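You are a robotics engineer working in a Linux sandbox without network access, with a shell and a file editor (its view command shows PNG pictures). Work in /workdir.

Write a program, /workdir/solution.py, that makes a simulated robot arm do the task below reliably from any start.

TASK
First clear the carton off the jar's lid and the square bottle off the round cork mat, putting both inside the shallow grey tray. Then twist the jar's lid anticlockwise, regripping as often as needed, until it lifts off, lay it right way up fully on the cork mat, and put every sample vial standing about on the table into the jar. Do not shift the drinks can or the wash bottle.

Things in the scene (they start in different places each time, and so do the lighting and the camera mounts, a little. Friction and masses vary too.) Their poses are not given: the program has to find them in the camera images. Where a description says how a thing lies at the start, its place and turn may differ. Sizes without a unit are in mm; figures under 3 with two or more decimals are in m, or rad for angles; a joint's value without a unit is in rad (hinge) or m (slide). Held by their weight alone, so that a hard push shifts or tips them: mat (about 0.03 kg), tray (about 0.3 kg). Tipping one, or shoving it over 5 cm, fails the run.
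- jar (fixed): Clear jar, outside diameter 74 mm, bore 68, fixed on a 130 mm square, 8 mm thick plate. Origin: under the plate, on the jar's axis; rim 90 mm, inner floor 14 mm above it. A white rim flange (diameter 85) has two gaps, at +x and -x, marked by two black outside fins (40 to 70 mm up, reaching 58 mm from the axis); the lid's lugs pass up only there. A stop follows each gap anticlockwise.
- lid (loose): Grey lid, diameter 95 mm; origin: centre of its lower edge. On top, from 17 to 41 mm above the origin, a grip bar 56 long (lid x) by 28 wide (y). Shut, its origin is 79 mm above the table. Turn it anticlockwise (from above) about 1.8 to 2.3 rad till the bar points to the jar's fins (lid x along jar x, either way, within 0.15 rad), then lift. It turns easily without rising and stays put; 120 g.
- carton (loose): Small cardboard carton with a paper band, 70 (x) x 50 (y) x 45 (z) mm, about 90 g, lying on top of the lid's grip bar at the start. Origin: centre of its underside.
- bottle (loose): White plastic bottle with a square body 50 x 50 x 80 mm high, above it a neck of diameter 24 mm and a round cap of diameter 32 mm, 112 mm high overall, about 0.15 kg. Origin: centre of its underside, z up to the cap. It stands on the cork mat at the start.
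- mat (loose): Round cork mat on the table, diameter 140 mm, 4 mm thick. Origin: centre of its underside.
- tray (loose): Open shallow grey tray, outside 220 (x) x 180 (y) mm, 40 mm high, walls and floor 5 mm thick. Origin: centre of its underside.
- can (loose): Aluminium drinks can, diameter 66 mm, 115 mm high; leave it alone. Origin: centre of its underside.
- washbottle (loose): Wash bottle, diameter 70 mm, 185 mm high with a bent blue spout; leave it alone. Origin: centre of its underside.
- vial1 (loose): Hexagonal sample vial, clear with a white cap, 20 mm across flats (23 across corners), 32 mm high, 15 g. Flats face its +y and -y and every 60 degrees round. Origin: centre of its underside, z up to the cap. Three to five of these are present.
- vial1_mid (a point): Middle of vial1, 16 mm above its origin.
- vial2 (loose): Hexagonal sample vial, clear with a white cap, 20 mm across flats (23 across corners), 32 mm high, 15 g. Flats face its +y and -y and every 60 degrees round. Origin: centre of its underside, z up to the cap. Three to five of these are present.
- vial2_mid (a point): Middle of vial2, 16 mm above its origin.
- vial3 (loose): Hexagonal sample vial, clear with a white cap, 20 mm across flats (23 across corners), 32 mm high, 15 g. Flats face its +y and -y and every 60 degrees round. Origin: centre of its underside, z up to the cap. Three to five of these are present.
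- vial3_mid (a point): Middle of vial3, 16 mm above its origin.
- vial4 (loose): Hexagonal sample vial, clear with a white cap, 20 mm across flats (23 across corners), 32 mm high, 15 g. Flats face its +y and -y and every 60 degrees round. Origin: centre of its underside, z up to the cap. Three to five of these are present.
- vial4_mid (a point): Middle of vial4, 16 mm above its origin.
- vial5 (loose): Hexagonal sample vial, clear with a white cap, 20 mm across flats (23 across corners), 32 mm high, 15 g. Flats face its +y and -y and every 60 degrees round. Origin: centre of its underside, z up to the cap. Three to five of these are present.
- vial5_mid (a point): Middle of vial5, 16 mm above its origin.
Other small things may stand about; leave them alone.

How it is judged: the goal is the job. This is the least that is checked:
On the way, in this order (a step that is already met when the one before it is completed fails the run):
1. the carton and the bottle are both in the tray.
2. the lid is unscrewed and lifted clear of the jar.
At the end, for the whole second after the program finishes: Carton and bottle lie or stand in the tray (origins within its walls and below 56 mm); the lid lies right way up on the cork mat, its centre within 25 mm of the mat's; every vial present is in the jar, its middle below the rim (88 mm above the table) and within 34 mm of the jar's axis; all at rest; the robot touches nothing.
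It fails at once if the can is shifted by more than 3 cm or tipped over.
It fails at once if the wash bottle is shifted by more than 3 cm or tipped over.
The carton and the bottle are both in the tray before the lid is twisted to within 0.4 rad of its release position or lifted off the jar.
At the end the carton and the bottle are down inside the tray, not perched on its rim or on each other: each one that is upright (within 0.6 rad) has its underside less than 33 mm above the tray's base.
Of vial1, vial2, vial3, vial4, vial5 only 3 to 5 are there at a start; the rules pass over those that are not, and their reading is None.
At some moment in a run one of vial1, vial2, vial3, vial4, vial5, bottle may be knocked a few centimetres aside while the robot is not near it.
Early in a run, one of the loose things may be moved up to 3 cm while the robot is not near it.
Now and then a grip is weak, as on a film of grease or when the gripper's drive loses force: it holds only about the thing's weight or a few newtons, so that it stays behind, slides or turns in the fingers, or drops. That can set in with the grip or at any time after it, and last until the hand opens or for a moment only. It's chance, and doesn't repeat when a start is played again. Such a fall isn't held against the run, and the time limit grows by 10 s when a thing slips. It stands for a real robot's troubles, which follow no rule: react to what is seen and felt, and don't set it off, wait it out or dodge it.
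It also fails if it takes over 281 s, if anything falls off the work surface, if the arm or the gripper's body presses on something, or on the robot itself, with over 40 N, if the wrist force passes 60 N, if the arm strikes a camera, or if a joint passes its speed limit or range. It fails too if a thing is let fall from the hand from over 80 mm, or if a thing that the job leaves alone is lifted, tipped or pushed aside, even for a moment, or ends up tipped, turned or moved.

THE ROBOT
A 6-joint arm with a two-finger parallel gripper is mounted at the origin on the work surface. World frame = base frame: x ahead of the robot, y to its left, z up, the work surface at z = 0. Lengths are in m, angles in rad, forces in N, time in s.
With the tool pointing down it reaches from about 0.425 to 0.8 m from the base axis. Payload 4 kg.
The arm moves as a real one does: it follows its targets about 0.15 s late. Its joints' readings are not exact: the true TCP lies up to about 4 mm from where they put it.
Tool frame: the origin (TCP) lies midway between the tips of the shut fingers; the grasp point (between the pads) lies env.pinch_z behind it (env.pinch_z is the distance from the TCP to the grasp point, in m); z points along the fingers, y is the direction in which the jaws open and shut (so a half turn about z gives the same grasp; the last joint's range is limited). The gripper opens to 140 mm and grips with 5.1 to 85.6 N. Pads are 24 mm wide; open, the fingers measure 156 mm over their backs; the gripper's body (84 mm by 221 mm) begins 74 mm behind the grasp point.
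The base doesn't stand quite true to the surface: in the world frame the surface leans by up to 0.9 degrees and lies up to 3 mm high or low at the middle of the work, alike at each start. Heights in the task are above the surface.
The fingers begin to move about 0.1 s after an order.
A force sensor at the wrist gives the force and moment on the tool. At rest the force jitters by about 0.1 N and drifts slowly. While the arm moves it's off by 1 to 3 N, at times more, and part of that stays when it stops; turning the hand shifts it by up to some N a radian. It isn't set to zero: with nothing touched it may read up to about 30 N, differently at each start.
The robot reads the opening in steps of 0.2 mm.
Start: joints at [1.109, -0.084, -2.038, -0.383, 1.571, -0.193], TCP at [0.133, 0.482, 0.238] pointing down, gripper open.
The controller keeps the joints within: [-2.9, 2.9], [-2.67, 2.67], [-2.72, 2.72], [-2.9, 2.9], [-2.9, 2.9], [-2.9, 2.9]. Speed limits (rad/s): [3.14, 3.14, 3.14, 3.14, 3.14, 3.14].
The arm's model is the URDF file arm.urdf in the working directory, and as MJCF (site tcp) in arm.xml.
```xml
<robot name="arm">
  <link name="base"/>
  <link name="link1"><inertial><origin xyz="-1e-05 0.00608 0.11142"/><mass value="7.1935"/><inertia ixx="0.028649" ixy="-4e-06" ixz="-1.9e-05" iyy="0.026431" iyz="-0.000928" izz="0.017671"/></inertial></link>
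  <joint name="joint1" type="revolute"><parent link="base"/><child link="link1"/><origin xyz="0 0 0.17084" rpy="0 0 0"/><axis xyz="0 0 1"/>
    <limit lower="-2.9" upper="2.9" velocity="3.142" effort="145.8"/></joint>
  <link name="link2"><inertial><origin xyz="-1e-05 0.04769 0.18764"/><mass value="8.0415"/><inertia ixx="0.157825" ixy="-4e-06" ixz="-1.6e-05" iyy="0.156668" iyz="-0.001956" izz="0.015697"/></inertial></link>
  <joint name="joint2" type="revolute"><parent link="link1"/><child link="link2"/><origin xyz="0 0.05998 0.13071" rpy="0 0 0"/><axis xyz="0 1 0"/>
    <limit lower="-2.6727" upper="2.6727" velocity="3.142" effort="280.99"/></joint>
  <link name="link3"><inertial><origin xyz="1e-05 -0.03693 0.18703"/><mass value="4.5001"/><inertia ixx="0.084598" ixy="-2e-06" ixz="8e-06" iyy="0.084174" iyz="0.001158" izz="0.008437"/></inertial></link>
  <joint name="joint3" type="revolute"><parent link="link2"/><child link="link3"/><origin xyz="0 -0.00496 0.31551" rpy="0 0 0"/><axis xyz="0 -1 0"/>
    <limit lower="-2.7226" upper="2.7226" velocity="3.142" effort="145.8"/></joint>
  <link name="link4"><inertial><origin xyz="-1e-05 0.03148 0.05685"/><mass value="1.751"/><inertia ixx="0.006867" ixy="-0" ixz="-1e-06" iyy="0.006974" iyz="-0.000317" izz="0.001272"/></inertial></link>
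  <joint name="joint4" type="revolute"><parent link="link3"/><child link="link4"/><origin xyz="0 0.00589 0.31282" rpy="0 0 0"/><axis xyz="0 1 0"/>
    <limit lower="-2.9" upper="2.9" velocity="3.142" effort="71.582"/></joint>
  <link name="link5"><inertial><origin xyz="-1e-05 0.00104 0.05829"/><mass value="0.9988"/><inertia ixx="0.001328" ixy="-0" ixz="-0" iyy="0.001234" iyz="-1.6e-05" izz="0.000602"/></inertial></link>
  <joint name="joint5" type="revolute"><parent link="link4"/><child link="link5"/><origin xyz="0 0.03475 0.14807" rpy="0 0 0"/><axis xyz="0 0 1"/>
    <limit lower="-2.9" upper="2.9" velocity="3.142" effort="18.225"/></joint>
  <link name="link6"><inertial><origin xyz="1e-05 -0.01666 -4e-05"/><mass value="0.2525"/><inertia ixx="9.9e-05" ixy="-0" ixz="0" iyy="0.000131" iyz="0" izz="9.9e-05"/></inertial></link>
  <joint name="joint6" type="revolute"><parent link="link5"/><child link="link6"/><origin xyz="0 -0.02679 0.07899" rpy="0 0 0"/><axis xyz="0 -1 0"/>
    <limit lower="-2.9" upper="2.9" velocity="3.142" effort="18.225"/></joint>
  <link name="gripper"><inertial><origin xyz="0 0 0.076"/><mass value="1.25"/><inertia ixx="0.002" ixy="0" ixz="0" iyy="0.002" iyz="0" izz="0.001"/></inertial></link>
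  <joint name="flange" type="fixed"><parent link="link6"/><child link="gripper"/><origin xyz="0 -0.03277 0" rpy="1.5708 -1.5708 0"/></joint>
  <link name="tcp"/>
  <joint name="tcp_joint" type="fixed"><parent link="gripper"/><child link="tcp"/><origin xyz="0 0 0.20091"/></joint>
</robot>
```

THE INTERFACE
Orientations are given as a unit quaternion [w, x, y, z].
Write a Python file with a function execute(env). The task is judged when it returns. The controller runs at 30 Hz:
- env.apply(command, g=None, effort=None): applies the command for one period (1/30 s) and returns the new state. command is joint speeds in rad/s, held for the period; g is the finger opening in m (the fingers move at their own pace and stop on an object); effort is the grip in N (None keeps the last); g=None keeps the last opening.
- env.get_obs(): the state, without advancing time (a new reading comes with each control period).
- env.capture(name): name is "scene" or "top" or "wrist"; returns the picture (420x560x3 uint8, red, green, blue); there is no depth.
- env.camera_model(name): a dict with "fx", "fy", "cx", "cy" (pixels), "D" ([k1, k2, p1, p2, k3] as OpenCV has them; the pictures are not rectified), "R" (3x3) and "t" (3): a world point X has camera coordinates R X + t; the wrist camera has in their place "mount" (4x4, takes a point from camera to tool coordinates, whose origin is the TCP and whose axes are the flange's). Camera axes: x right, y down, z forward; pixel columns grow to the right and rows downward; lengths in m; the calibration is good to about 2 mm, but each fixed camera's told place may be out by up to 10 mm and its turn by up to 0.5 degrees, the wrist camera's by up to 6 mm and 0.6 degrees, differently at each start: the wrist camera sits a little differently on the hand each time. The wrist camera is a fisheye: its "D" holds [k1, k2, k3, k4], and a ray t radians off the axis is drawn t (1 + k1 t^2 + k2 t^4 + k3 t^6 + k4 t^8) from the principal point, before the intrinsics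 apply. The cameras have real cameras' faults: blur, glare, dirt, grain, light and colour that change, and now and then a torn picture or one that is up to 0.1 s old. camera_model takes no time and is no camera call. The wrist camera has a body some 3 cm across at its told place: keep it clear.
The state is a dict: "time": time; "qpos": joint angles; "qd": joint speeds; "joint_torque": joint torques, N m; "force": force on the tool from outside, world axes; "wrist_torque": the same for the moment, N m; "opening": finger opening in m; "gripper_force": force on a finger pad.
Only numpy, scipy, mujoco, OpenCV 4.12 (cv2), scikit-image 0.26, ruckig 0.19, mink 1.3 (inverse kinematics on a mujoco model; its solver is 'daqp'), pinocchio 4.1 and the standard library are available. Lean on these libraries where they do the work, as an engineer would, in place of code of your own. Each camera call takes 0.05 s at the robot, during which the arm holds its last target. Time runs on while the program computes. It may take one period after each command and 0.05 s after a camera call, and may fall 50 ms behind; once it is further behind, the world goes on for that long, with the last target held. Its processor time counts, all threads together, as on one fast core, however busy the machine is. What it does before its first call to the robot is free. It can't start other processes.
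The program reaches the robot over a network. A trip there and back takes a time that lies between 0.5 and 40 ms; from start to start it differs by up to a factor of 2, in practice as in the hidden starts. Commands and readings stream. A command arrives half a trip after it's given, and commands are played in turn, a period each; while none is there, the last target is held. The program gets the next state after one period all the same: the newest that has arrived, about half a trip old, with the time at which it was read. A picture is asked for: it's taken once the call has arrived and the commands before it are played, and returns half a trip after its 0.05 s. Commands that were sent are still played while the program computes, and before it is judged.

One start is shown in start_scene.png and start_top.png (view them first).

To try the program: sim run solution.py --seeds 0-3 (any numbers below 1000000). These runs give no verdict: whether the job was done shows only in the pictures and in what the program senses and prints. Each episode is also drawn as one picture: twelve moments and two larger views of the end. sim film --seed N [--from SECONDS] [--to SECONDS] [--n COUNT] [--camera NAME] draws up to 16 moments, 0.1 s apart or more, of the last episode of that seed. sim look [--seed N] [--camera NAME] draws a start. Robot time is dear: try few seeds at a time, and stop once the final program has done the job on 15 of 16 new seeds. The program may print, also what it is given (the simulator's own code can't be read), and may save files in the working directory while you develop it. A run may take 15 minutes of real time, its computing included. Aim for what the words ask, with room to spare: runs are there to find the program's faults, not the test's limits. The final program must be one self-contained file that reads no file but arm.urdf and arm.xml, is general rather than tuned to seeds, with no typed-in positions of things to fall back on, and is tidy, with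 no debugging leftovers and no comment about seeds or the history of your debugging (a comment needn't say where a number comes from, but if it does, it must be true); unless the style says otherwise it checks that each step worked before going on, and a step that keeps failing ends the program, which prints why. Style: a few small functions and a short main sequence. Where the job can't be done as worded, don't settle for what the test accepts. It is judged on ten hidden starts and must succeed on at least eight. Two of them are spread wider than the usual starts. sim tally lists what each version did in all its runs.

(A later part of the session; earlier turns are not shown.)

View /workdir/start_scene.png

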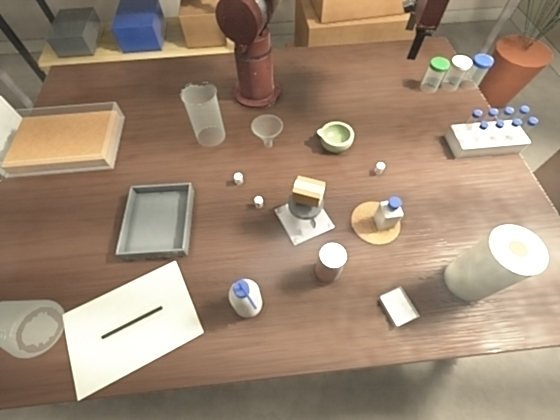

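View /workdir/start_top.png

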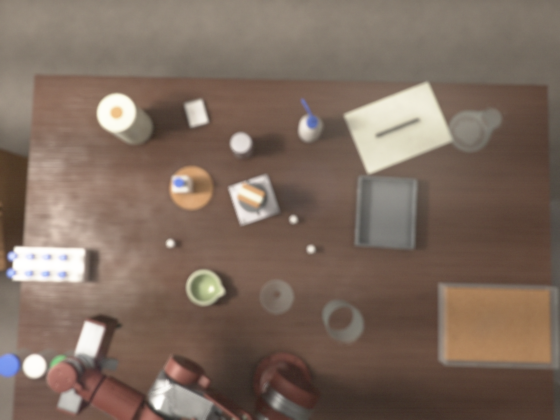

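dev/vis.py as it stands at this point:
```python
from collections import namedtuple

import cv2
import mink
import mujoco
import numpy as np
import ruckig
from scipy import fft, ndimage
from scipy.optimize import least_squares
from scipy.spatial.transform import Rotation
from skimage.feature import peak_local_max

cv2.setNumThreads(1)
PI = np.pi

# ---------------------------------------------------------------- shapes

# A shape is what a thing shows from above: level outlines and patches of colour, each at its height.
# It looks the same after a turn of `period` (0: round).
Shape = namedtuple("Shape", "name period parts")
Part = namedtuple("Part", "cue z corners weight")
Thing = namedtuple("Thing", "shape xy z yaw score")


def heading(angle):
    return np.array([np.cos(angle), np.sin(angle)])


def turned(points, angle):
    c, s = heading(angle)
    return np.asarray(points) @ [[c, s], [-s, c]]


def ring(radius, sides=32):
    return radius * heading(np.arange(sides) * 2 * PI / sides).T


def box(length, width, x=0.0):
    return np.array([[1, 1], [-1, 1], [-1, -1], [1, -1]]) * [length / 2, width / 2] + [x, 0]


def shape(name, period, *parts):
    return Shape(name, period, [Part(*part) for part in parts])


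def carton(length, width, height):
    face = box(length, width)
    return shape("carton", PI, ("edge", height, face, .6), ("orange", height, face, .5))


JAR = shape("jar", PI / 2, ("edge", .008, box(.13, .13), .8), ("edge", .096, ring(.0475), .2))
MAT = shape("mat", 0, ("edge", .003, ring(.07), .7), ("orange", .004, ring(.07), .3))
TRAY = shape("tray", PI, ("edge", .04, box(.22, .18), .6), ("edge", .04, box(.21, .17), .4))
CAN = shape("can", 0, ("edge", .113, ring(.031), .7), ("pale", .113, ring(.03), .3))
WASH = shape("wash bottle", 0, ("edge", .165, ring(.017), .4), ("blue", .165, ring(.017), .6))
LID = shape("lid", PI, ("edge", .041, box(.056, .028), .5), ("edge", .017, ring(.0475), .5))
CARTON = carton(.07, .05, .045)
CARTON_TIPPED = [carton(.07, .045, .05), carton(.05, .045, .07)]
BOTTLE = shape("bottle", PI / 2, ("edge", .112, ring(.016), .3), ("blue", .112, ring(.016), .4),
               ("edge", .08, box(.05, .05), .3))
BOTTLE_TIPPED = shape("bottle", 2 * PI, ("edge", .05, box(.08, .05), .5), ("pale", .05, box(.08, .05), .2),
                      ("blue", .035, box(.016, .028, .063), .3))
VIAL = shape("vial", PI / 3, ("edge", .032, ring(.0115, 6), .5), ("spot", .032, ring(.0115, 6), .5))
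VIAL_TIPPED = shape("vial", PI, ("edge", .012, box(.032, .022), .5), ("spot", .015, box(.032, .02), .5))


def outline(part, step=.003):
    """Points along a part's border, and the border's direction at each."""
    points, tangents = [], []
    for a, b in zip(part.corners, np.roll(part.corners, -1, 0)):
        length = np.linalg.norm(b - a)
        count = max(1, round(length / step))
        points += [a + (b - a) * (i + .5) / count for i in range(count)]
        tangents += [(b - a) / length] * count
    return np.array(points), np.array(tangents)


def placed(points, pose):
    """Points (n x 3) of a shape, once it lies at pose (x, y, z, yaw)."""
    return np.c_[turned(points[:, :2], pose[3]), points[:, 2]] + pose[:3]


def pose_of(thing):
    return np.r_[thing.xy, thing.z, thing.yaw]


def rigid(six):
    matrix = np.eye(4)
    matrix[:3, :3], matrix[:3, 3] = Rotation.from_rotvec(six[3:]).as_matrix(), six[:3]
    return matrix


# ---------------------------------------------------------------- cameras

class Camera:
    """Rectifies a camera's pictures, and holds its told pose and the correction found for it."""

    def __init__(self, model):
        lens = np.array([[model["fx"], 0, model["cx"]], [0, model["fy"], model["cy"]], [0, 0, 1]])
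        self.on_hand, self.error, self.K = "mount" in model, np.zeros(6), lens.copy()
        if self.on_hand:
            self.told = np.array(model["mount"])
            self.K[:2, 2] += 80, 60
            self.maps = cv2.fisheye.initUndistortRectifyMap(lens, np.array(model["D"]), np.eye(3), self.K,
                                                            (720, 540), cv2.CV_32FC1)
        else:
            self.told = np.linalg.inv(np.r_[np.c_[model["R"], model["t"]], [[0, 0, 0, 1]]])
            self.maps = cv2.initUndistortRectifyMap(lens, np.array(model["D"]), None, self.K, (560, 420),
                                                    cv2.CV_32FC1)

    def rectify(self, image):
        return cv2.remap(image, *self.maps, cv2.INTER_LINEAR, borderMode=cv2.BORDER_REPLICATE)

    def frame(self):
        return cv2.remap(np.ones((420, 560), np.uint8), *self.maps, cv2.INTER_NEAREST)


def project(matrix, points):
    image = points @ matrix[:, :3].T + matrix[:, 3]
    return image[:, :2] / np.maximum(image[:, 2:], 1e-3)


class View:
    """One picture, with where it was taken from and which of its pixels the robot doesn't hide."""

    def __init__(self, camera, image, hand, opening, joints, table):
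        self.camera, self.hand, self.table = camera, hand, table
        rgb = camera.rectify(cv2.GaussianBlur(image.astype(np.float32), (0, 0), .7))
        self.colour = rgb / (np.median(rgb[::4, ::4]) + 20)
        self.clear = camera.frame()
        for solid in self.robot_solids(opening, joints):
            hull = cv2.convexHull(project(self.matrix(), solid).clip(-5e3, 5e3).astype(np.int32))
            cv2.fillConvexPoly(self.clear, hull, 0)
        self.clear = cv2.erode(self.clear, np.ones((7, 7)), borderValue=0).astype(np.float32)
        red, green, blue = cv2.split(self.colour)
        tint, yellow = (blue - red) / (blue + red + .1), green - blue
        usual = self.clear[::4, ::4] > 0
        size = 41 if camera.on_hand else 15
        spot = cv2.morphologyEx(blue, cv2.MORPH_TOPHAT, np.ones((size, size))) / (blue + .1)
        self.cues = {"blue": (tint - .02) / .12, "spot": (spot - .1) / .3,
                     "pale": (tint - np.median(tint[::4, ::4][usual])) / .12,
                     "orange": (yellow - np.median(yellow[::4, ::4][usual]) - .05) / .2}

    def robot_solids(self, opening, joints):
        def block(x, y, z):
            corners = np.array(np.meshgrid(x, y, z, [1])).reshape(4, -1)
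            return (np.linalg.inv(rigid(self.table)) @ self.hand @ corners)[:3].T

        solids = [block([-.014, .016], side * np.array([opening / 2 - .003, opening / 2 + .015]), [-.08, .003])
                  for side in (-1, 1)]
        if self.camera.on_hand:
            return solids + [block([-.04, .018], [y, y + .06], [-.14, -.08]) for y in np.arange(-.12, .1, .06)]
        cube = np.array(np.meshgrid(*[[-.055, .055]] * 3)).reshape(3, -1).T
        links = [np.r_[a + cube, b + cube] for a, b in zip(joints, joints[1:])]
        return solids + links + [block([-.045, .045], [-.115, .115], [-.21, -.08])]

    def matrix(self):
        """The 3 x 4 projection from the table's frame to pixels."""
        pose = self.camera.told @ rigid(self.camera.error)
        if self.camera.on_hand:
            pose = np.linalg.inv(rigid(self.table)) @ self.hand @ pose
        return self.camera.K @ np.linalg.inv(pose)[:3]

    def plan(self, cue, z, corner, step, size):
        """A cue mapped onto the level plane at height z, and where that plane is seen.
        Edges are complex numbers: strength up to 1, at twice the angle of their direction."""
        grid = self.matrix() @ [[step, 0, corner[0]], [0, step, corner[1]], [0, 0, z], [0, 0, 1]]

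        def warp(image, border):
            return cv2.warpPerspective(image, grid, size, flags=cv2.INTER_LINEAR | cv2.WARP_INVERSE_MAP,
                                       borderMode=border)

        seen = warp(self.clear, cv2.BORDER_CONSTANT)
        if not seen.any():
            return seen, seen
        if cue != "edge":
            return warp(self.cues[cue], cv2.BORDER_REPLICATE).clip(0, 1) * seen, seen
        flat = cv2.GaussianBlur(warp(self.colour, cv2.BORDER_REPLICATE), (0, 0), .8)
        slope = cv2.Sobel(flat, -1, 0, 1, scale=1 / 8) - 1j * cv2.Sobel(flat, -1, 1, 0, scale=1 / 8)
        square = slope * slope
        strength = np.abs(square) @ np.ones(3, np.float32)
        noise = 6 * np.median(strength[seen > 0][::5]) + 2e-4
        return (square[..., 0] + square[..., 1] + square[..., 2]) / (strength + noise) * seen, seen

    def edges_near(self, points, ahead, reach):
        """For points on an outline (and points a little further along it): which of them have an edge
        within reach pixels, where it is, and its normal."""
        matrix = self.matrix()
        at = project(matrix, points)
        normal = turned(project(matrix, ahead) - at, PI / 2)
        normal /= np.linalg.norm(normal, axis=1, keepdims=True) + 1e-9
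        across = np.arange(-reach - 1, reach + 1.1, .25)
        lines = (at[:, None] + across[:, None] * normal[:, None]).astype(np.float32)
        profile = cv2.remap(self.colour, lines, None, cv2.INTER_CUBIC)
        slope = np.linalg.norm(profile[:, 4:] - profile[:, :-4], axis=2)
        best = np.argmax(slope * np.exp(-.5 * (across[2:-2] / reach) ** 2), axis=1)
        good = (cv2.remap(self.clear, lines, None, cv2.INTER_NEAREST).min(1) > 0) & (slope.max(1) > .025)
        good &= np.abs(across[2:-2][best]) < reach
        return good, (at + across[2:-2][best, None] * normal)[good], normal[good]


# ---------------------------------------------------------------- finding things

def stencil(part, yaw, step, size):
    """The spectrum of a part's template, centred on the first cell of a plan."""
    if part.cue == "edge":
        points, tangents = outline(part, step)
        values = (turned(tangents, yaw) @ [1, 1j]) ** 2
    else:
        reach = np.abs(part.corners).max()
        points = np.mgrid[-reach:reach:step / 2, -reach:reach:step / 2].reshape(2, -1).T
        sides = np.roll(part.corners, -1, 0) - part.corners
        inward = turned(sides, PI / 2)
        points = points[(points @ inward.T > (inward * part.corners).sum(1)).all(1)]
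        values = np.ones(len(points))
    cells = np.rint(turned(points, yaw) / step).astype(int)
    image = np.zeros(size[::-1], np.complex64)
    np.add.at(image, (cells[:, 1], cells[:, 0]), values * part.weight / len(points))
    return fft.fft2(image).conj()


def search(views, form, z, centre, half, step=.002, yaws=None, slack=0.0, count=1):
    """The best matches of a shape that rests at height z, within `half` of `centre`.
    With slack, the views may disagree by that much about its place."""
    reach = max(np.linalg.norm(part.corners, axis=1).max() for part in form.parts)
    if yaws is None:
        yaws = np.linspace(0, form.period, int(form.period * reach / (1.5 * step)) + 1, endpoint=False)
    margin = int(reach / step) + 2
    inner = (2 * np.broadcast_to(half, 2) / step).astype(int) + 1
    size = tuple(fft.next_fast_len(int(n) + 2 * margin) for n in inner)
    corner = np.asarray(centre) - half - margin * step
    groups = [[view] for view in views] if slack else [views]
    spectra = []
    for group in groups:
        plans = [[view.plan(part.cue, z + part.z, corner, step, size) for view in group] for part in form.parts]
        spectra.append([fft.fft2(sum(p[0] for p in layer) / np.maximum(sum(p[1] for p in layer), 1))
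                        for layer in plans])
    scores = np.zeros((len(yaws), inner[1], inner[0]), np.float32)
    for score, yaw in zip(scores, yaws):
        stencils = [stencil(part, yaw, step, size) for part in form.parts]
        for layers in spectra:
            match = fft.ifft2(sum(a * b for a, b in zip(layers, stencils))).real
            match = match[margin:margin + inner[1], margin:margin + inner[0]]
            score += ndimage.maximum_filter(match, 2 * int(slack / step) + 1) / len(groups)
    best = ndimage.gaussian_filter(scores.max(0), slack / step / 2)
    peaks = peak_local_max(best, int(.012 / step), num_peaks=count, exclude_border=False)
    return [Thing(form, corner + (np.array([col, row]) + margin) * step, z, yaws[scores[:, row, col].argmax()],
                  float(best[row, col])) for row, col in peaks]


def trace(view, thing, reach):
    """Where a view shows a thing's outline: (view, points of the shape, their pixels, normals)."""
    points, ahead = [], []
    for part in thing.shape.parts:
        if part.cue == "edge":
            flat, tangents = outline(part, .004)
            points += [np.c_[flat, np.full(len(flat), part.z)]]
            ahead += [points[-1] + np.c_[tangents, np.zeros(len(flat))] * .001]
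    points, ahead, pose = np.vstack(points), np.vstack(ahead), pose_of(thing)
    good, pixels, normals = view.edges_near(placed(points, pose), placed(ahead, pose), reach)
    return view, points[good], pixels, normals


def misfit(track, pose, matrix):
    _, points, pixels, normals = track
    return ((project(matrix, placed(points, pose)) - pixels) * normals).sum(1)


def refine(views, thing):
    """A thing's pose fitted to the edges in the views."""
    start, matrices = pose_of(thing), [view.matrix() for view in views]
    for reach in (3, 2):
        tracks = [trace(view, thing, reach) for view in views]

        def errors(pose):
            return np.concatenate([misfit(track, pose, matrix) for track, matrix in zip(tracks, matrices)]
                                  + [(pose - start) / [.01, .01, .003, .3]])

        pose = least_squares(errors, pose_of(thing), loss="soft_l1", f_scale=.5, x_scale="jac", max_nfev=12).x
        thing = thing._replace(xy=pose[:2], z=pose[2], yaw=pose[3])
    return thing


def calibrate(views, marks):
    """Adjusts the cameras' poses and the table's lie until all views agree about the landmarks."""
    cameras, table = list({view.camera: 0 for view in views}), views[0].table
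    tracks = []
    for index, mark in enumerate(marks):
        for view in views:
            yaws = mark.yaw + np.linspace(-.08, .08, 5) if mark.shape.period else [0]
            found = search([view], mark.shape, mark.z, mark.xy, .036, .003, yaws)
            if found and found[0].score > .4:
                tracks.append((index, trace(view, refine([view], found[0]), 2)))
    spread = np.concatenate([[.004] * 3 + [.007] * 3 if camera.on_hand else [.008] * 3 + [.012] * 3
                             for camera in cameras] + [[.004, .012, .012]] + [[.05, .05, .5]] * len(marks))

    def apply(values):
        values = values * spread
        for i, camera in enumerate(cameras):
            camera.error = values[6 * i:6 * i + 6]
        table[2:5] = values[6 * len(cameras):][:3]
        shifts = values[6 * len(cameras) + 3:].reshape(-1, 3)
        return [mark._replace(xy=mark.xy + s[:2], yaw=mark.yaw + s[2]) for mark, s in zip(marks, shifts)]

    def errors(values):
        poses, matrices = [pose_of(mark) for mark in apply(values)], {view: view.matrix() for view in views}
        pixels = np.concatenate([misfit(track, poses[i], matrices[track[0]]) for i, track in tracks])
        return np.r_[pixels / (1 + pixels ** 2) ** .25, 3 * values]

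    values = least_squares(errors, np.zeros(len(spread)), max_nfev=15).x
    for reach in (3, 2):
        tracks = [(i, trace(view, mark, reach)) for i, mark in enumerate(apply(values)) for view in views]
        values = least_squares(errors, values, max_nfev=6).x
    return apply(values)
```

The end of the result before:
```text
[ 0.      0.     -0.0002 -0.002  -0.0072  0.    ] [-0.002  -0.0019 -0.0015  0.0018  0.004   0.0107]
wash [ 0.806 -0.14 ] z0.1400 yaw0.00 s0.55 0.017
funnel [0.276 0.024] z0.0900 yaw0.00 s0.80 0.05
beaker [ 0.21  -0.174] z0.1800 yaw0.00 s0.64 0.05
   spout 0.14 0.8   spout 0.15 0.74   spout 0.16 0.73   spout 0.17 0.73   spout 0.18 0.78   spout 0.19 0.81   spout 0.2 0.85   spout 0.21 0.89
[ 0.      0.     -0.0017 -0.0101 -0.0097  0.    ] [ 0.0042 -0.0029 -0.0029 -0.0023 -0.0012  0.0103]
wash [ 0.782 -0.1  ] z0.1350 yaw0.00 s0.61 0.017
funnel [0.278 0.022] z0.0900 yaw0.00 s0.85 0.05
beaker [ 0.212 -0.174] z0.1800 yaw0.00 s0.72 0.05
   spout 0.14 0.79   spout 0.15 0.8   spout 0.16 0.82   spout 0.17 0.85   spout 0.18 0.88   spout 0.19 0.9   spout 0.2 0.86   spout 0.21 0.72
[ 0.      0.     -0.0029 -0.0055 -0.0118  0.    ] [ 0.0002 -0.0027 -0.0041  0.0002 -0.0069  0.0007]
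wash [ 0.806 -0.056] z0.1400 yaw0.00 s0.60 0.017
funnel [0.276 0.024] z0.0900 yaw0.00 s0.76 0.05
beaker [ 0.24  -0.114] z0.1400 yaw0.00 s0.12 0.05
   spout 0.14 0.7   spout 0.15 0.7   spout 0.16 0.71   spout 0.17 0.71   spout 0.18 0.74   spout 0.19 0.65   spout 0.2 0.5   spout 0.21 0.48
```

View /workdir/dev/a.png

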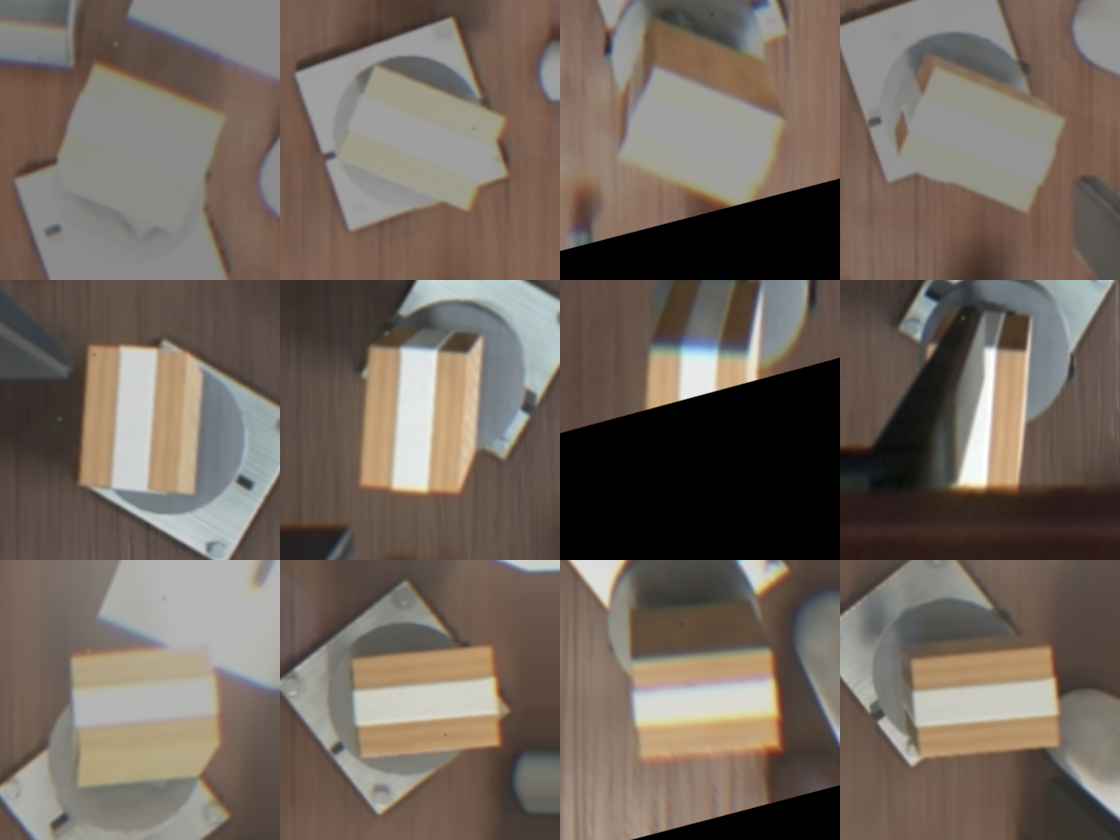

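```bash
cd /workdir; python - <<'E'
s=open('dev/vis.py').read()
a=s.index('# ---------------------------------------------------------------- shapes');b=s.index('def outline(')
head='''"""Clear the jar's lid and the mat, open the jar, and put the sample vials into it.

Things are found by matching their outlines in several pictures at once. The cameras are first
calibrated against each other and the table. All poses are in the table's frame (z = 0 on its surface);
a hand pose is (x, y, z, yaw) with the fingers pointing down. Every step is checked, by touch and by a
fresh look, and tried again from wherever the thing then lies.
"""
'''+s[:a].replace('PI = np.pi\n','''PI, DT = np.pi, 1 / 30
WORK_CENTRE, WORK_HALF = np.array([.6, 0]), np.array([.29, .58])  # the area searched
HOVER = .215                # the empty hand travels at least this high
WRIST_RANGE = (-2.6, 2.3)   # last joint: keeps the camera from under the forearm
SHUT_LID, RIM, JAR_FLOOR, MAT_TOP, TRAY_FLOOR = .079, .09, .014, .004, .005
LID_TURN = 2.05             # from shut to free, roughly
SURE = .55                  # least match score to act on


class Setback(Exception):
    """A step went wrong and can be tried again."""


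class GiveUp(Exception):
    """The job can't go on."""

''')
shapes='''# ---------------------------------------------------------------- shapes

# A shape is what a thing shows from above: level outlines and patches of colour, each at its height.
# It looks the same after a turn of `period` (0: round). A "solid" part is only there to be avoided.
Shape = namedtuple("Shape", "name period grip parts")
Part = namedtuple("Part", "cue z corners weight")
# A grip closes along the shape's y, the fingertips `z` above its underside; `half` is the load's half size.
Grip = namedtuple("Grip", "width opening z half force")
Thing = namedtuple("Thing", "shape xy z yaw score")


def heading(angle):
    return np.array([np.cos(angle), np.sin(angle)])


def turned(points, angle):
    c, s = heading(angle)
    return np.asarray(points) @ [[c, s], [-s, c]]


def wrapped(angle, period):
    return (angle + period / 2) % period - period / 2


def distance(a, b):
    return np.linalg.norm(np.asarray(a) - b, axis=-1)


def ring(radius, sides=32):
    return radius * heading(np.arange(sides) * 2 * PI / sides).T


def box(length, width, x=0.0, y=0.0):
    return np.array([[1, 1], [-1, 1], [-1, -1], [1, -1]]) * [length / 2, width / 2] + [x, y]


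def shape(name, period, grip, *parts):
    return Shape(name, period, grip and Grip(*grip), [Part(*part) for part in parts])


def carton(length, width, height, banded):
    colours = [("orange", height, box(length, width), .3)]
    if banded:
        colours = [("orange", height, box(length, .016, 0, y), .14) for y in (-.017, .017)]
        colours += [("pale", height, box(length, .018), .1), ("edge", height, box(length, .018), .12)]
    return shape("carton", PI, (width, width + .03, height - .027, (length / 2, width / 2), 30),
                 ("edge", height, box(length, width), .5 if banded else .6), *colours)


JAR = shape("jar", PI / 2, None, ("edge", .008, box(.13, .13), .8), ("edge", .096, ring(.0475), .2),
            ("solid", .07, ring(.058), 0))
MAT = shape("mat", 0, None, ("edge", .003, ring(.07), .7), ("orange", .004, ring(.07), .3))
TRAY = shape("tray", PI, None, ("edge", .04, box(.22, .18), .6), ("edge", .04, box(.21, .17), .4))
CAN = shape("can", 0, None, ("edge", .115, ring(.031), .7), ("pale", .115, ring(.03), .3),
            ("solid", .12, ring(.04), 0))
WASH = shape("wash bottle", 0, None, ("edge", .14, ring(.017), .4), ("blue", .138, ring(.017), .4),
             ("edge", .09, ring(.035), .2), ("solid", .185, ring(.045), 0))
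LID = shape("lid", PI, (.028, .06, .027, (.048, .048), 25),
            ("edge", .041, box(.056, .028), .5), ("edge", .017, ring(.0475), .5))
CARTONS = [carton(.07, .05, .045, True), carton(.07, .045, .05, False), carton(.045, .05, .07, True)]
BOTTLE = shape("bottle", PI / 2, (.032, .065, .093, (.03, .03), 40),
               ("edge", .112, ring(.016), .35), ("blue", .112, ring(.016), .4), ("edge", .08, box(.05, .05), .25))
FALLEN_BOTTLE = shape("bottle", 2 * PI, (.05, .08, .018, (.072, .025), 40),
                      ("edge", .05, box(.08, .05, -.005), .5), ("pale", .05, box(.08, .05, -.005), .15),
                      ("blue", .035, box(.014, .026, .059), .35))
VIAL = shape("vial", PI / 3, (.02, .044, .015, (.012, .012), 15),
             ("edge", .032, ring(.0115, 6), .5), ("spot", .032, ring(.0115, 6), .5))
FALLEN_VIAL = shape("vial", PI, (.022, .044, .004, (.016, .012), 15),
                    ("edge", .012, box(.032, .022), .5), ("spot", .015, box(.032, .02), .5))

# Each way in which a thing may lie: its shape and the height of its underside.
LIES = {"carton": [(CARTONS[0], SHUT_LID + .041)] + [(form, .003) for form in CARTONS],
        "bottle": [(BOTTLE, .003), (FALLEN_BOTTLE, .003)],
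        "lid": [(LID, SHUT_LID), (LID, RIM + .002), (LID, .003)],
        "vial": [(VIAL, 0), (FALLEN_VIAL, .002)]}


'''
rest=s[b:]
rest=rest.replace('''    reach = max(np.linalg.norm(part.corners, axis=1).max() for part in form.parts)
''','''    parts = [part for part in form.parts if part.weight]
    reach = max(np.linalg.norm(part.corners, axis=1).max() for part in parts)
''').replace("for view in group] for part in form.parts]","for view in group] for part in parts]").replace("step, size) for part in form.parts]","step, size) for part in parts]")
rest=rest.replace('''        self.colour = rgb / (np.median(rgb[::4, ::4]) + 20)
''','').replace('''        red, green, blue = cv2.split(self.colour)
''','''        usual = self.clear[::4, ::4] > 0
        self.colour = rgb / (np.median(rgb[::4, ::4][usual]) + 20)
        red, green, blue = cv2.split(self.colour)
''').replace('''        usual = self.clear[::4, ::4] > 0
        size''','        size')
open('dev/part1.py','w').write(head+shapes+rest)
E
cat > dev/part2.py <<'E'


# ---------------------------------------------------------------- the robot

def base_angle(xy):
    """The first joint's angle with the hand over xy; at this yaw the last joint is in mid range."""
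    return np.arctan2(xy[1], xy[0]) - np.arcsin(.0957 / np.hypot(*xy))


def easy_yaws(xy, yaw, period):
    """The yaws equal to `yaw` modulo `period` that the wrist takes easily over xy, easiest first."""
    offsets = wrapped(yaw - base_angle(xy), period) + period * np.arange(-12, 13)
    return base_angle(xy) + np.array(sorted(offsets[np.abs(offsets) < 1.9], key=abs))


def within_reach(xy):
    radius = np.hypot(*xy)
    return np.asarray(xy) * np.clip(radius, .41, .79) / radius


class Robot:
    def __init__(self, env):
        self.env = env
        self.arm = mink.Configuration(mujoco.MjModel.from_xml_path("arm.xml"))
        self.task = mink.FrameTask("tcp", "site", position_cost=1, orientation_cost=1)
        self.cameras = {name: Camera(env.camera_model(name)) for name in ("wrist", "scene", "top")}
        self.table = np.zeros(6)    # the table's frame, in the base frame
        self.touch_height = 0.0     # how high the fingertips seem to be when they touch z = 0
        self.holding = None
        self.state = env.get_obs()
        self.target = np.array(self.state["qpos"])

    def hand(self, joints):
        self.arm.update(joints)
        return self.arm.get_transform_frame_to_world("tcp", "site").as_matrix()

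    def pose(self):
        """The commanded hand pose."""
        hand = np.linalg.inv(rigid(self.table)) @ self.hand(self.target)
        rough = self.target[0] - self.target[5]
        yaw = rough + wrapped(np.arctan2(hand[1, 0], hand[0, 0]) - rough, 2 * PI)
        return np.r_[hand[:3, 3] - [0, 0, self.touch_height], yaw]

    def joints_for(self, pose):
        c, s = heading(pose[3])
        hand = [[c, s, 0, pose[0]], [s, -c, 0, pose[1]], [0, 0, -1, pose[2] + self.touch_height], [0, 0, 0, 1]]
        self.task.set_target(mink.SE3.from_matrix(rigid(self.table) @ hand))
        self.arm.update(self.target)
        for _ in range(2):
            self.arm.integrate_inplace(mink.solve_ik(self.arm, [self.task], 1, "daqp", damping=1e-5), 1)
        return self.arm.q

    def step(self, joints=None, opening=None, force=None):
        speed = np.zeros(6) if joints is None else (joints - self.target) / DT
        speed /= max(1, np.abs(speed).max() / 2.6)
        self.state = self.env.apply(speed, opening, force)
        self.target = self.target + speed * DT
        return np.array(self.state["force"])

    def settle(self):
        for count in range(20):
            self.step()
            if count >= 6 and np.abs(self.state["qd"]).max() < .008:
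                break

    def sync(self):
        """With the arm at rest and free, take its target from the joint readings."""
        self.settle()
        self.target = np.array(self.state["qpos"])

    def has_load(self):
        return self.state["opening"] > .6 * self.holding.width

    def move(self, goal, speed=.4, spin=1.8, limit=20, give=False, opening=None):
        """A straight move. Stops and returns False if the wrist feels more than `limit`; with `give` the hand
        yields to sideways forces. Raises Setback if the load is lost."""
        planner, plan, out = ruckig.Ruckig(4, DT), ruckig.InputParameter(4), ruckig.OutputParameter(4)
        plan.current_position, plan.target_position = self.pose(), goal
        plan.max_velocity, plan.synchronization = [speed] * 3 + [spin], ruckig.Synchronization.Phase
        plan.max_acceleration, plan.max_jerk = [1.1] * 3 + [4.5], [9] * 3 + [35]
        rest, shift = np.mean([self.step(opening=opening) for _ in range(2)], axis=0), np.zeros(4)
        working = True
        while working:
            working = planner.update(plan, out) == ruckig.Result.Working
            out.pass_to_input(plan)
            felt = self.step(self.joints_for(out.new_position + shift)) - rest
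            if give:
                shift[:2] += (felt - felt.clip(-2, 2))[:2] * .0004 * DT
            if np.linalg.norm(felt) > limit:
                self.halt()
                return False
            if self.holding and not self.has_load():
                self.halt()
                self.holding = None
                raise Setback("it slipped from the fingers")
        return True

    def halt(self):
        """Draw the target back to where the arm is."""
        for joints in np.linspace(self.target, np.array(self.state["qpos"]), 4)[1:]:
            self.step(joints)
        self.settle()

    def go(self, goal, **options):
        if not self.move(goal, **options):
            raise Setback("the hand ran into something")

    def at_height(self, z):
        return np.r_[self.pose()[:2], z, self.pose()[3]]

    def fly(self, xy, yaw, z=HOVER, opening=None):
        """Takes the empty hand to a place, over everything on the table."""
        if self.pose()[2] < HOVER - .01:
            self.go(self.at_height(HOVER))
        self.go([*xy, z, yaw], opening=opening)
        self.settle()

    def lower(self, z, slow_from, limit=5):
        """Down to z, the last stretch slowly and by feel. Returns the height reached."""
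        if self.pose()[2] <= slow_from or self.move(self.at_height(slow_from), speed=.25, limit=12):
            self.settle()
            if self.move(self.at_height(z), speed=.02, limit=limit):
                self.settle()
        return self.pose()[2]

    def fingers(self, opening, force=None):
        """Moves the fingers until they stop. Returns the opening."""
        openings = []
        while len(openings) < 10 or (np.ptp(openings[-4:]) > .0005 and len(openings) < 75):
            self.step(opening=opening, force=force)
            openings.append(self.state["opening"])
        return openings[-1]

    def look(self, *names):
        views = []
        for name in names:
            image = self.env.capture(name)
            self.state = self.env.get_obs()
            hand = self.hand(np.array(self.state["qpos"]))
            views.append(View(self.cameras[name], image, hand, self.state["opening"],
                              self.arm.data.xpos[1:].copy(), self.table))
        return views


# ---------------------------------------------------------------- keeping track of the table

class Bench:
    """Where everything was last seen."""

    def __init__(self, things):
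        self.things = {thing.shape.name: thing for thing in things}
        self.vials, self.dropped_at, self.fins = [], [], None

    def __getitem__(self, name):
        return self.things[name]

    def tops(self, but=None):
        """Points along the top outline of everything, and of the ground kept clear round the robot's foot."""
        points = [np.c_[ring(.33, 200), np.full(200, .18)]]
        for thing in [*self.things.values(), *self.vials]:
            for part in thing.shape.parts if thing is not but else []:
                flat = outline(part, .006)[0]
                points.append(placed(np.c_[flat, np.full(len(flat), part.z)], pose_of(thing)))
        return np.vstack(points)

    def in_tray(self, thing):
        local = turned(thing.xy - self["tray"].xy, -self["tray"].yaw)
        return (np.abs(local) < [.09, .07]).all() and thing.z < .02

    def plausible(self, thing):
        """False for a match that lies where something else is known to stand."""
        radii = {"can": .04, "wash bottle": .055}
        if thing.z < .05:
            radii["jar"] = .045
        if thing.shape.name == "vial":
            radii.update(bottle=.035, carton=.035, lid=.05)
        return .37 < np.hypot(*thing.xy) < .82 and all(
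            distance(thing.xy, self[name].xy) > radius for name, radius in radii.items() if name in self.things)

    def matches(self, views, name, centre, half, step, least=SURE):
        """Where a thing may be, in any of its ways of lying, the best match first."""
        found = []
        for form, z in LIES[name]:
            area = (centre, half) if z < .05 else (self["jar"].xy, .04)
            if (np.abs(area[0] - centre) < half + .04).all():
                found += search(views, form, z, *area, step, count=12 if name == "vial" else 3)
        kept = []
        for thing in sorted(found, key=lambda thing: -thing.score):
            if thing.score > least and self.plausible(thing) and all(distance(thing.xy, k.xy) > .02 for k in kept):
                kept.append(thing)
        return kept

    def refresh(self, views):
        """Follows the things that stand about, in case one has been moved."""
        for name in ("tray", "mat", "can", "wash bottle"):
            old = self[name]
            yaws = old.yaw + np.linspace(-.2, .2, 11) if old.shape.period else None
            for new in search(views, old.shape, 0, old.xy, .042, .003, yaws):
                if new.score > SURE and distance(new.xy, old.xy) > .006:
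                    self.things[name] = refine(views, new)


def sweep(robot, turn=0.0):
    """Pictures from along the work area, with the wrist turned by `turn`."""
    views = []
    bearings = np.array([.6, .22, -.16, -.54])
    for index, bearing in enumerate(bearings if robot.pose()[1] > 0 else bearings[::-1]):
        xy = (.62 if turn else .57) * heading(bearing)
        robot.fly(xy, base_angle(xy) + turn, .27, opening=.14)
        views += robot.look("wrist", "scene", "top") if index in (0, 3) else robot.look("wrist")
    return views


def survey(robot):
    """Calibrates the cameras and finds everything."""
    fixed = robot.look("scene", "top")
    robot.go(robot.at_height(.28))
    robot.sync()
    views = fixed + sweep(robot, 1.3) + sweep(robot, -1.6)
    marks = [search(fixed, form, 0, WORK_CENTRE, WORK_HALF, .004, slack=.012)[0] for form in (JAR, MAT, TRAY)]
    marks = calibrate(views, marks)
    things = [search(views, mark.shape, 0, mark.xy, .04, yaws=[mark.yaw])[0] for mark in marks]
    things += [search(views, form, 0, WORK_CENTRE, WORK_HALF, .003)[0] for form in (CAN, WASH)]
    things += search(views, *LIES["carton"][0], marks[0].xy, .05) + search(views, BOTTLE, MAT_TOP, marks[1].xy, .09)
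    for thing in things:
        if thing.score < .3:
            raise GiveUp(f"the {thing.shape.name} is nowhere to be seen")
    bench = Bench([refine(views, thing)._replace(z=thing.z) for thing in things])
    bench.things["lid"] = Thing(LID, bench["jar"].xy, SHUT_LID, 0, 0)
    bench.fins = fin_direction(views, bench["jar"])
    bench.vials = bench.matches(views, "vial", WORK_CENTRE, WORK_HALF, .0025)
    return bench


def fin_direction(views, jar):
    """Of the plate's two axes, the one along which the black fins stand."""
    fins = np.array(np.meshgrid([-.054, -.048, .048, .054], [0], [.046, .055, .064])).reshape(3, -1).T

    def brightness(yaw):
        samples = []
        for view in views:
            pixels = project(view.matrix(), placed(fins, np.r_[jar.xy, 0, yaw]))[None].astype(np.float32)
            seen = cv2.remap(view.clear, pixels, None, cv2.INTER_NEAREST) > 0
            samples += list(cv2.remap(view.colour, pixels, None, cv2.INTER_LINEAR)[seen].mean(1))
        return np.mean(np.log(np.array(samples) + .1))

    return min(jar.yaw, jar.yaw + PI / 2, key=brightness)


def close_look(robot, bench, thing):
    """Looks at a thing's last known place from two sides. Returns the matches there, the best first."""
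    yaw = grasp_pose(bench, thing)[3] if thing.z > .05 or not bench.in_tray(thing) else robot.pose()[3]
    z = max(HOVER, thing.z + .125)
    robot.fly(within_reach(thing.xy - turned([.075, -.03], yaw)), yaw, z, opening=.1)
    views = robot.look("wrist", "scene")
    robot.fly(within_reach(thing.xy), yaw, z)
    views += robot.look("wrist")
    bench.refresh(views)
    name = thing.shape.name
    found = bench.matches(views, name, thing.xy, .06, .001 if name == "vial" else .002)
    return [refine(views, match) for match in (found if name == "vial" else found[:1])]


def locate(robot, bench, name):
    """Finds a thing where it was last seen or, failing that, anywhere on the table."""
    found = close_look(robot, bench, bench[name])
    if not found:
        for guess in bench.matches(sweep(robot), name, WORK_CENTRE, WORK_HALF, .003, least=.4)[:2]:
            found = found or close_look(robot, bench, guess)
    if not found:
        raise Setback(f"can't see the {name}")
    bench.things[name] = found[0]
    return found[0]


# ---------------------------------------------------------------- picking and placing

def clearance(tops, pose, grip, loaded=False):
    """The least gap between the surroundings and the hand (and its load) at a pose."""
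    # each piece: its middle along the hand's x, half its size, and its underside's height over the fingertips
    pieces = [(0, (.013, grip.opening / 2 + .011), 0), (0, (.043, .111), .085), (.078, (.02, .04), .16)]
    if loaded:
        pieces.append((0, grip.half, -grip.z))
    local = turned(tops[:, :2] - pose[:2], -pose[3])
    return min(np.maximum((np.abs(local - [x, 0]) - half).max(1), pose[2] + z - tops[:, 2]).min()
               for x, half, z in pieces)


def roomiest(tops, poses, grip, loaded=False, bonus=lambda pose: 0):
    """Of the poses with enough room (or else the most room), the best by `bonus` and ease of the wrist."""
    return max(poses, key=lambda pose: min(clearance(tops, pose, grip, loaded), .015) + bonus(pose)
               - .001 * abs(pose[3] - base_angle(pose[:2])))


def grasp_pose(bench, thing):
    form = thing.shape
    yaws = easy_yaws(thing.xy, thing.yaw, min(form.period, PI))
    if form is VIAL:
        yaws = easy_yaws(thing.xy, thing.yaw, PI / 6)
    poses = [np.r_[thing.xy, thing.z + form.grip.z, yaw] for yaw in yaws]
    return roomiest(bench.tops(but=thing), poses, form.grip,
                    bonus=lambda pose: -.008 * abs(wrapped(pose[3] - thing.yaw, min(form.period, PI))))


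def grasp(robot, pose, grip):
    robot.go([*pose[:2], robot.pose()[2], pose[3]], opening=grip.opening)
    robot.fingers(grip.opening)
    if robot.lower(pose[2], pose[2] + .008) > pose[2] + .008:
        raise Setback("the fingers met something on the way down")
    if not .7 * grip.width < robot.fingers(0, grip.force) < grip.width + .015:
        robot.fingers(grip.opening)
        raise Setback("the fingers didn't close on it")
    robot.holding = grip


def release(robot, spare=.02):
    robot.holding = None
    robot.fingers(robot.state["opening"] + spare)


def carry(robot, tops, goal):
    """Lifts the load no higher than the way needs, and takes it to above `goal`."""
    grip, start = robot.holding, robot.pose()
    way = np.linspace(start[:2], goal[:2], 40)
    aside = distance(tops[:, None, :2], way).min(1)
    z = max(tops[aside < np.hypot(*grip.half) + .025, 2].max(initial=0) + grip.z + .025,
            tops[aside < .135, 2].max(initial=0) - .06, start[2] + .025, goal[2] + .02)
    if not (robot.move(robot.at_height(z), speed=.2, limit=15) and robot.move([*goal[:2], z, goal[3]], speed=.3)):
        raise GiveUp("the load caught on something")


def set_down(robot, bench, thing, poses, bonus=lambda pose: 0):
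    """Carries the held thing to the best of the poses and lowers it until it rests."""
    grip, tops = robot.holding, bench.tops(but=thing)
    goal = roomiest(tops, poses, grip, True, bonus)
    try:
        carry(robot, tops, goal)
        reached = robot.lower(goal[2] - .008, goal[2] + .01, limit=4)
    finally:
        bench.things[thing.shape.name] = thing._replace(xy=robot.pose()[:2], z=0, yaw=robot.pose()[3])
    if reached > goal[2] + .06:
        raise GiveUp(f"something is in the way of the {thing.shape.name}")
    release(robot)


# ---------------------------------------------------------------- the steps
# Each returns True once its result is there, and otherwise works towards it.

def put_in_tray(robot, bench, name):
    thing = locate(robot, bench, name)
    if bench.in_tray(thing):
        return True
    grip, tray = thing.shape.grip, bench["tray"]
    grasp(robot, grasp_pose(bench, thing), grip)
    spots = [tray.xy + turned([x, y], tray.yaw) for x in (-.05, .05) for y in (-.025, 0, .025)]
    poses = [np.r_[xy, TRAY_FLOOR + grip.z, yaw] for xy in spots for yaw in easy_yaws(xy, tray.yaw, PI / 2)]
    set_down(robot, bench, thing, poses, bonus=lambda pose: .03 * distance(pose[:2], bench["jar"].xy))


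def feel_height(robot, bench):
    """Touches the lid's bar, to learn the true height of the fingertips."""
    jar, top = bench["jar"], SHUT_LID + .041
    bench.things["lid"] = Thing(LID, jar.xy, SHUT_LID, bench.fins - LID_TURN, 0)
    lid = locate(robot, bench, "lid")
    robot.fly(lid.xy, robot.pose()[3], opening=0)
    robot.fingers(0, 15)
    error = robot.lower(top - .016, top + .014, limit=3) - top
    robot.go(robot.at_height(top + .04))
    if abs(error) > .013:
        raise Setback("the lid's bar isn't where it should be")
    robot.touch_height += error
    return True


def unscrew(robot, bench, lid):
    """Grips the lid and turns it as far towards the fins as the wrist goes. True if it is free."""
    to_go = (bench.fins - lid.yaw + .4) % PI - .4
    least, most = base_angle(lid.xy) - np.array(WRIST_RANGE[::-1])
    start = least + (lid.yaw - least) % PI
    if abs(to_go) < .4:
        start = easy_yaws(lid.xy, lid.yaw, PI)[0]
    end = min(start + to_go, most)
    grasp(robot, np.r_[lid.xy, SHUT_LID + LID.grip.z, start], LID.grip)
    robot.move([*robot.pose()[:3], end], spin=.8, limit=30, give=True)
    robot.settle()
    return abs(robot.pose()[3] - start - to_go) < .08


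def lid_to_mat(robot, bench):
    lid = bench["lid"] if bench["lid"].score and not bench.tried else locate(robot, bench, "lid")
    bench.tried = True
    mat = bench["mat"]
    if lid.z < .012 and distance(lid.xy, mat.xy) < .015:
        return True
    if abs(lid.z - SHUT_LID) > .006:
        grasp(robot, grasp_pose(bench, lid), LID.grip)
    elif not (unscrew(robot, bench, lid)
              and robot.move(robot.at_height(RIM + .008 + LID.grip.z), speed=.025, limit=14, give=True)):
        release(robot)
        return False
    set_down(robot, bench, lid, [np.r_[mat.xy, MAT_TOP + LID.grip.z, yaw] for yaw in easy_yaws(mat.xy, 0, PI / 8)])


def drop_in_jar(robot, bench):
    """Lowers the held vial into the jar, away from those already there, and lets go."""
    jar, grip, tops = bench["jar"], robot.holding, bench.tops()
    others = tops[distance(tops[:, :2], jar.xy) > .06]
    z = JAR_FLOOR + .035 + grip.z
    poses = [np.r_[jar.xy + side * (.022 - grip.half[0]) * heading(yaw), z, yaw]
             for yaw in easy_yaws(jar.xy, 0, PI / 8) for side in (-1, 1)]
    for _ in range(4):
        goal = roomiest(others, poses, grip, bonus=lambda pose: .3 * min(
            [.02] + [distance(pose[:2], spot) for spot in bench.dropped_at]))
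        carry(robot, tops, goal)
        bench.dropped_at.append(goal[:2])
        robot.go(robot.at_height(RIM + .012 + grip.z))
        robot.settle()
        robot.move(goal, speed=.04, limit=4)
        robot.settle()
        if robot.pose()[2] - grip.z < RIM - .025:
            return release(robot, .006)
    raise GiveUp("the vial doesn't go into the jar")


def fetch_vial(robot, bench):
    """Puts the next vial on the list into the jar."""
    guess = bench.vials.pop(0)
    found = close_look(robot, bench, guess)
    bench.vials = found + [v for v in bench.vials if all(distance(v.xy, f.xy) > .02 for f in found)]
    if found:
        vial = bench.vials.pop(int(np.argmin([distance(f.xy, guess.xy) for f in found])))
        grasp(robot, grasp_pose(bench, vial), vial.shape.grip)
        drop_in_jar(robot, bench)
    return bool(found)


def vials_to_jar(robot, bench):
    if not bench.vials:
        bench.vials = bench.matches(sweep(robot), "vial", WORK_CENTRE, WORK_HALF, .0025)
    fetched = []
    while bench.vials:
        fetched.append(fetch_vial(robot, bench))
    return not any(fetched)


def insist(what, step, robot, *arguments, tries=6):
    """Repeats a step until it finds its result achieved."""
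    reason = "it is still not done"
    for _ in range(tries):
        try:
            if step(robot, *arguments):
                print(f"{robot.state['time']:5.1f} s  done: {what}")
                return
        except Setback as setback:
            reason = setback
            print(f"{robot.state['time']:5.1f} s  {what}: {setback}")
    raise GiveUp(f"could not {what}: {reason}")


def execute(env):
    robot = Robot(env)
    try:
        bench = survey(robot)
        bench.tried = False
        insist("put the carton in the tray", put_in_tray, robot, bench, "carton")
        insist("put the bottle in the tray", put_in_tray, robot, bench, "bottle")
        insist("feel the lid's height", feel_height, robot, bench)
        insist("move the lid to the mat", lid_to_mat, robot, bench)
        insist("put the vials in the jar", vials_to_jar, robot, bench)
    except (GiveUp, Setback) as failure:
        print(f"Stopped: {failure}")
    robot.settle()
E
cat dev/part1.py dev/part2.py > solution.py
cat > dev/wrap.py <<'E'


# ======== development wrapper
import pickle, hashlib, traceback, time as _time
_L=dict(shots=[],obs=[],looks=[]);_R=[None];_execute=execute
def _show(t):return f'{t.shape.name}{"" if t.shape in (VIAL,BOTTLE,LID) or t.shape.grip is None else "/%d"%(t.shape.parts[0].z*1e3)}({t.xy[0]:.3f},{t.xy[1]:.3f},{t.z:.3f},{t.yaw:.2f}) {t.score:.2f}'
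def _p(*a):print(f'   [{_R[0].state["time"]:.1f}]',*a)
Shape.__eq__=lambda a,b:a is b
_ri=Robot.__init__
def _init(s,env):_R[0]=s;_ri(s,env)
Robot.__init__=_init
_vi=View.__init__
def _vinit(s,camera,image,hand,opening,joints,table):
    s.idx=len(_L['shots']);_L['shots'].append(dict(name=[n for n,c in _R[0].cameras.items() if c is camera][0],img=image,T=hand,opening=opening,joints=joints,t=_R[0].state['time']));_vi(s,camera,image,hand,opening,joints,table)
View.__init__=_vinit
_st=Robot.step
def _step(s,*a,**k):
    r=_st(s,*a,**k);_L['obs'].append((s.state,s.target));return r
Robot.step=_step
_m=Bench.matches
def _matches(s,views,name,centre,half,*a,**k):
    r=_m(s,views,name,centre,half,*a,**k);_L['looks'].append(dict(views=[v.idx for v in views],name=name,centre=centre,half=half,things={n:(t.xy,t.z,t.yaw) for n,t in s.things.items()},found=[(t.xy,t.z,t.yaw,t.score) for t in r]))
    _p('see' if np.ndim(half)==0 else 'SWEEP',len(_L['looks'])-1,'; '.join(map(_show,r[:8])));return r
Bench.matches=_matches
_sv=survey
def survey(r):
    b=_sv(r);_p('; '.join(map(_show,b.things.values())),'fins %.2f'%b.fins);_p('table',r.table[2:5].round(4),'wrist',r.cameras['wrist'].error.round(4));return b
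_g=grasp
def grasp(r,pose,grip):
    _g(r,pose,grip);_p('  grasp',pose.round(3),'open %.4f f %.1f'%(r.state['opening'],r.state['gripper_force']))
_rl=release
def release(r,*a):
    _p('  release',r.pose().round(3),'open %.4f f %.1f th %.4f'%(r.state['opening'],r.state['gripper_force'],r.touch_height));_rl(r,*a)
#FAULT
def execute(env):
    try:_execute(env)
    except Exception:traceback.print_exc(file=__import__('sys').stdout)
    r=_R[0];_L.update(cams={n:env.camera_model(n) for n in r.cameras},table=r.table,errors={n:c.error for n,c in r.cameras.items()})
    f='dev/data/r_%s.pkl'%hashlib.md5(_L['cams']['top']['t'].tobytes()).hexdigest()[:5];pickle.dump(_L,open(f,'wb'));print(f)
E
cat > dev/go.sh <<'E'
cd /workdir; cat solution.py dev/wrap.py $2 > dev/logged.py; sim run dev/logged.py --seeds $1
E
time sh dev/go.sh 1
```

```text
seed 1: ran (134.66 s, 6.53 s of it while the program computed)
  peaks (forces smoothed over 0.04 s; joint_speed as a share of its limit): {'wrist_N': 19.32, 'joint_speed': 0.57}
  printed:
       [14.7] SWEEP 0 vial(0.485,0.258,0.000,0.79) 0.86; vial(0.537,0.160,0.000,0.79) 0.86; vial(0.440,-0.180,0.000,0.26) 0.85; vial/12(0.542,-0.092,0.002,2.22) 0.59; vial/12(0.335,0.253,0.002,1.48) 0.58; vial/12(0.587,0.040,0.002,2.22) 0.57
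       [14.7] jar(0.561,-0.026,0.000,0.53) 0.72; mat(0.637,0.340,0.000,0.01) 0.78; tray(0.537,-0.397,0.000,0.04) 0.81; can(0.776,0.165,0.000,0.20) 0.96; wash bottle(0.781,-0.102,0.000,-0.01) 0.79; carton/45(0.558,-0.027,0.120,1.64) 0.63; bottle(0.620,0.343,0.004,1.50) 0.77; lid(0.561,-0.026,0.079,0.00) 0.00 fins 0.53
       [14.7] table [-0.002  -0.0079 -0.0112] wrist [ 0.0034  0.0008 -0.0019  0.0057  0.0007  0.0111]
       [21.3] see 1 carton/45(0.557,-0.026,0.120,1.64) 0.71
       [24.5]   grasp [ 0.558 -0.026  0.14  -1.502] open 0.0497 f 30.0
       [29.1]   release [ 0.488 -0.4    0.026  0.038] open 0.0497 f 30.0 th 0.0000
       [32.9] see 2 carton/45(0.490,-0.400,0.003,0.00) 0.67
     32.9 s  done: put the carton in the tray
       [37.2] see 3 bottle(0.620,0.345,0.003,1.49) 0.82
       [40.5]   grasp [ 0.62   0.344  0.095 -0.075] open 0.0312 f 40.0
       [47.2]   release [ 0.589 -0.421  0.098 -1.533] open 0.0312 f 40.0 th 0.0000
       [50.7] see 4 bottle(0.589,-0.421,0.003,0.08) 0.85
     50.7 s  done: put the bottle in the tray
       [54.3] see 5 lid(0.561,-0.026,0.079,1.57) 0.64
     58.5 s  done: feel the lid's height
       [61.3]   grasp [ 0.56  -0.026  0.106 -1.54 ] open 0.0278 f 25.0
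       [70.2]   release [0.639 0.341 0.031 0.393] open 0.0278 f 25.0 th -0.0019
       [74.0] see 6 lid(0.641,0.341,0.003,0.38) 0.72
     74.0 s  done: move the lid to the mat
       [76.8] see 7 vial(0.484,0.260,0.000,0.93) 0.90
       [81.0]   grasp [ 0.484  0.259  0.013 -0.104] open 0.0200 f 15.0
       [85.9]   release [ 0.57  -0.03   0.064 -0.393] open 0.0200 f 15.0 th -0.0019
       [89.8] see 8 vial(0.537,0.160,0.000,0.58) 0.89
       [94.0]   grasp [0.537 0.16  0.014 0.538] open 0.0200 f 15.0
       [98.7]   release [ 0.552 -0.022  0.064 -0.393] open 0.0200 f 15.0 th -0.0019
       [102.4] see 9 vial(0.398,-0.122,0.000,0.12) 0.87
       [106.8]   grasp [ 0.397 -0.122  0.013  0.088] open 0.0200 f 15.0
       [111.5]   release [ 0.565 -0.017  0.064  1.178] open 0.0200 f 15.0 th -0.0019
       [116.1] see 10 
       [119.6] see 11 
       [123.2] see 12 
       [129.4] SWEEP 13 vial/12(0.335,0.253,0.002,1.48) 0.58
       [132.9] see 14 
    132.9 s  done: put the vials in the jar
    dev/data/r_cf029.pkl
seed 1 drawn, picture: /workdir/pics/film_5_1.png
1 run

real	3m10.881s
user	0m0.028s
sys	0m0.030s
```

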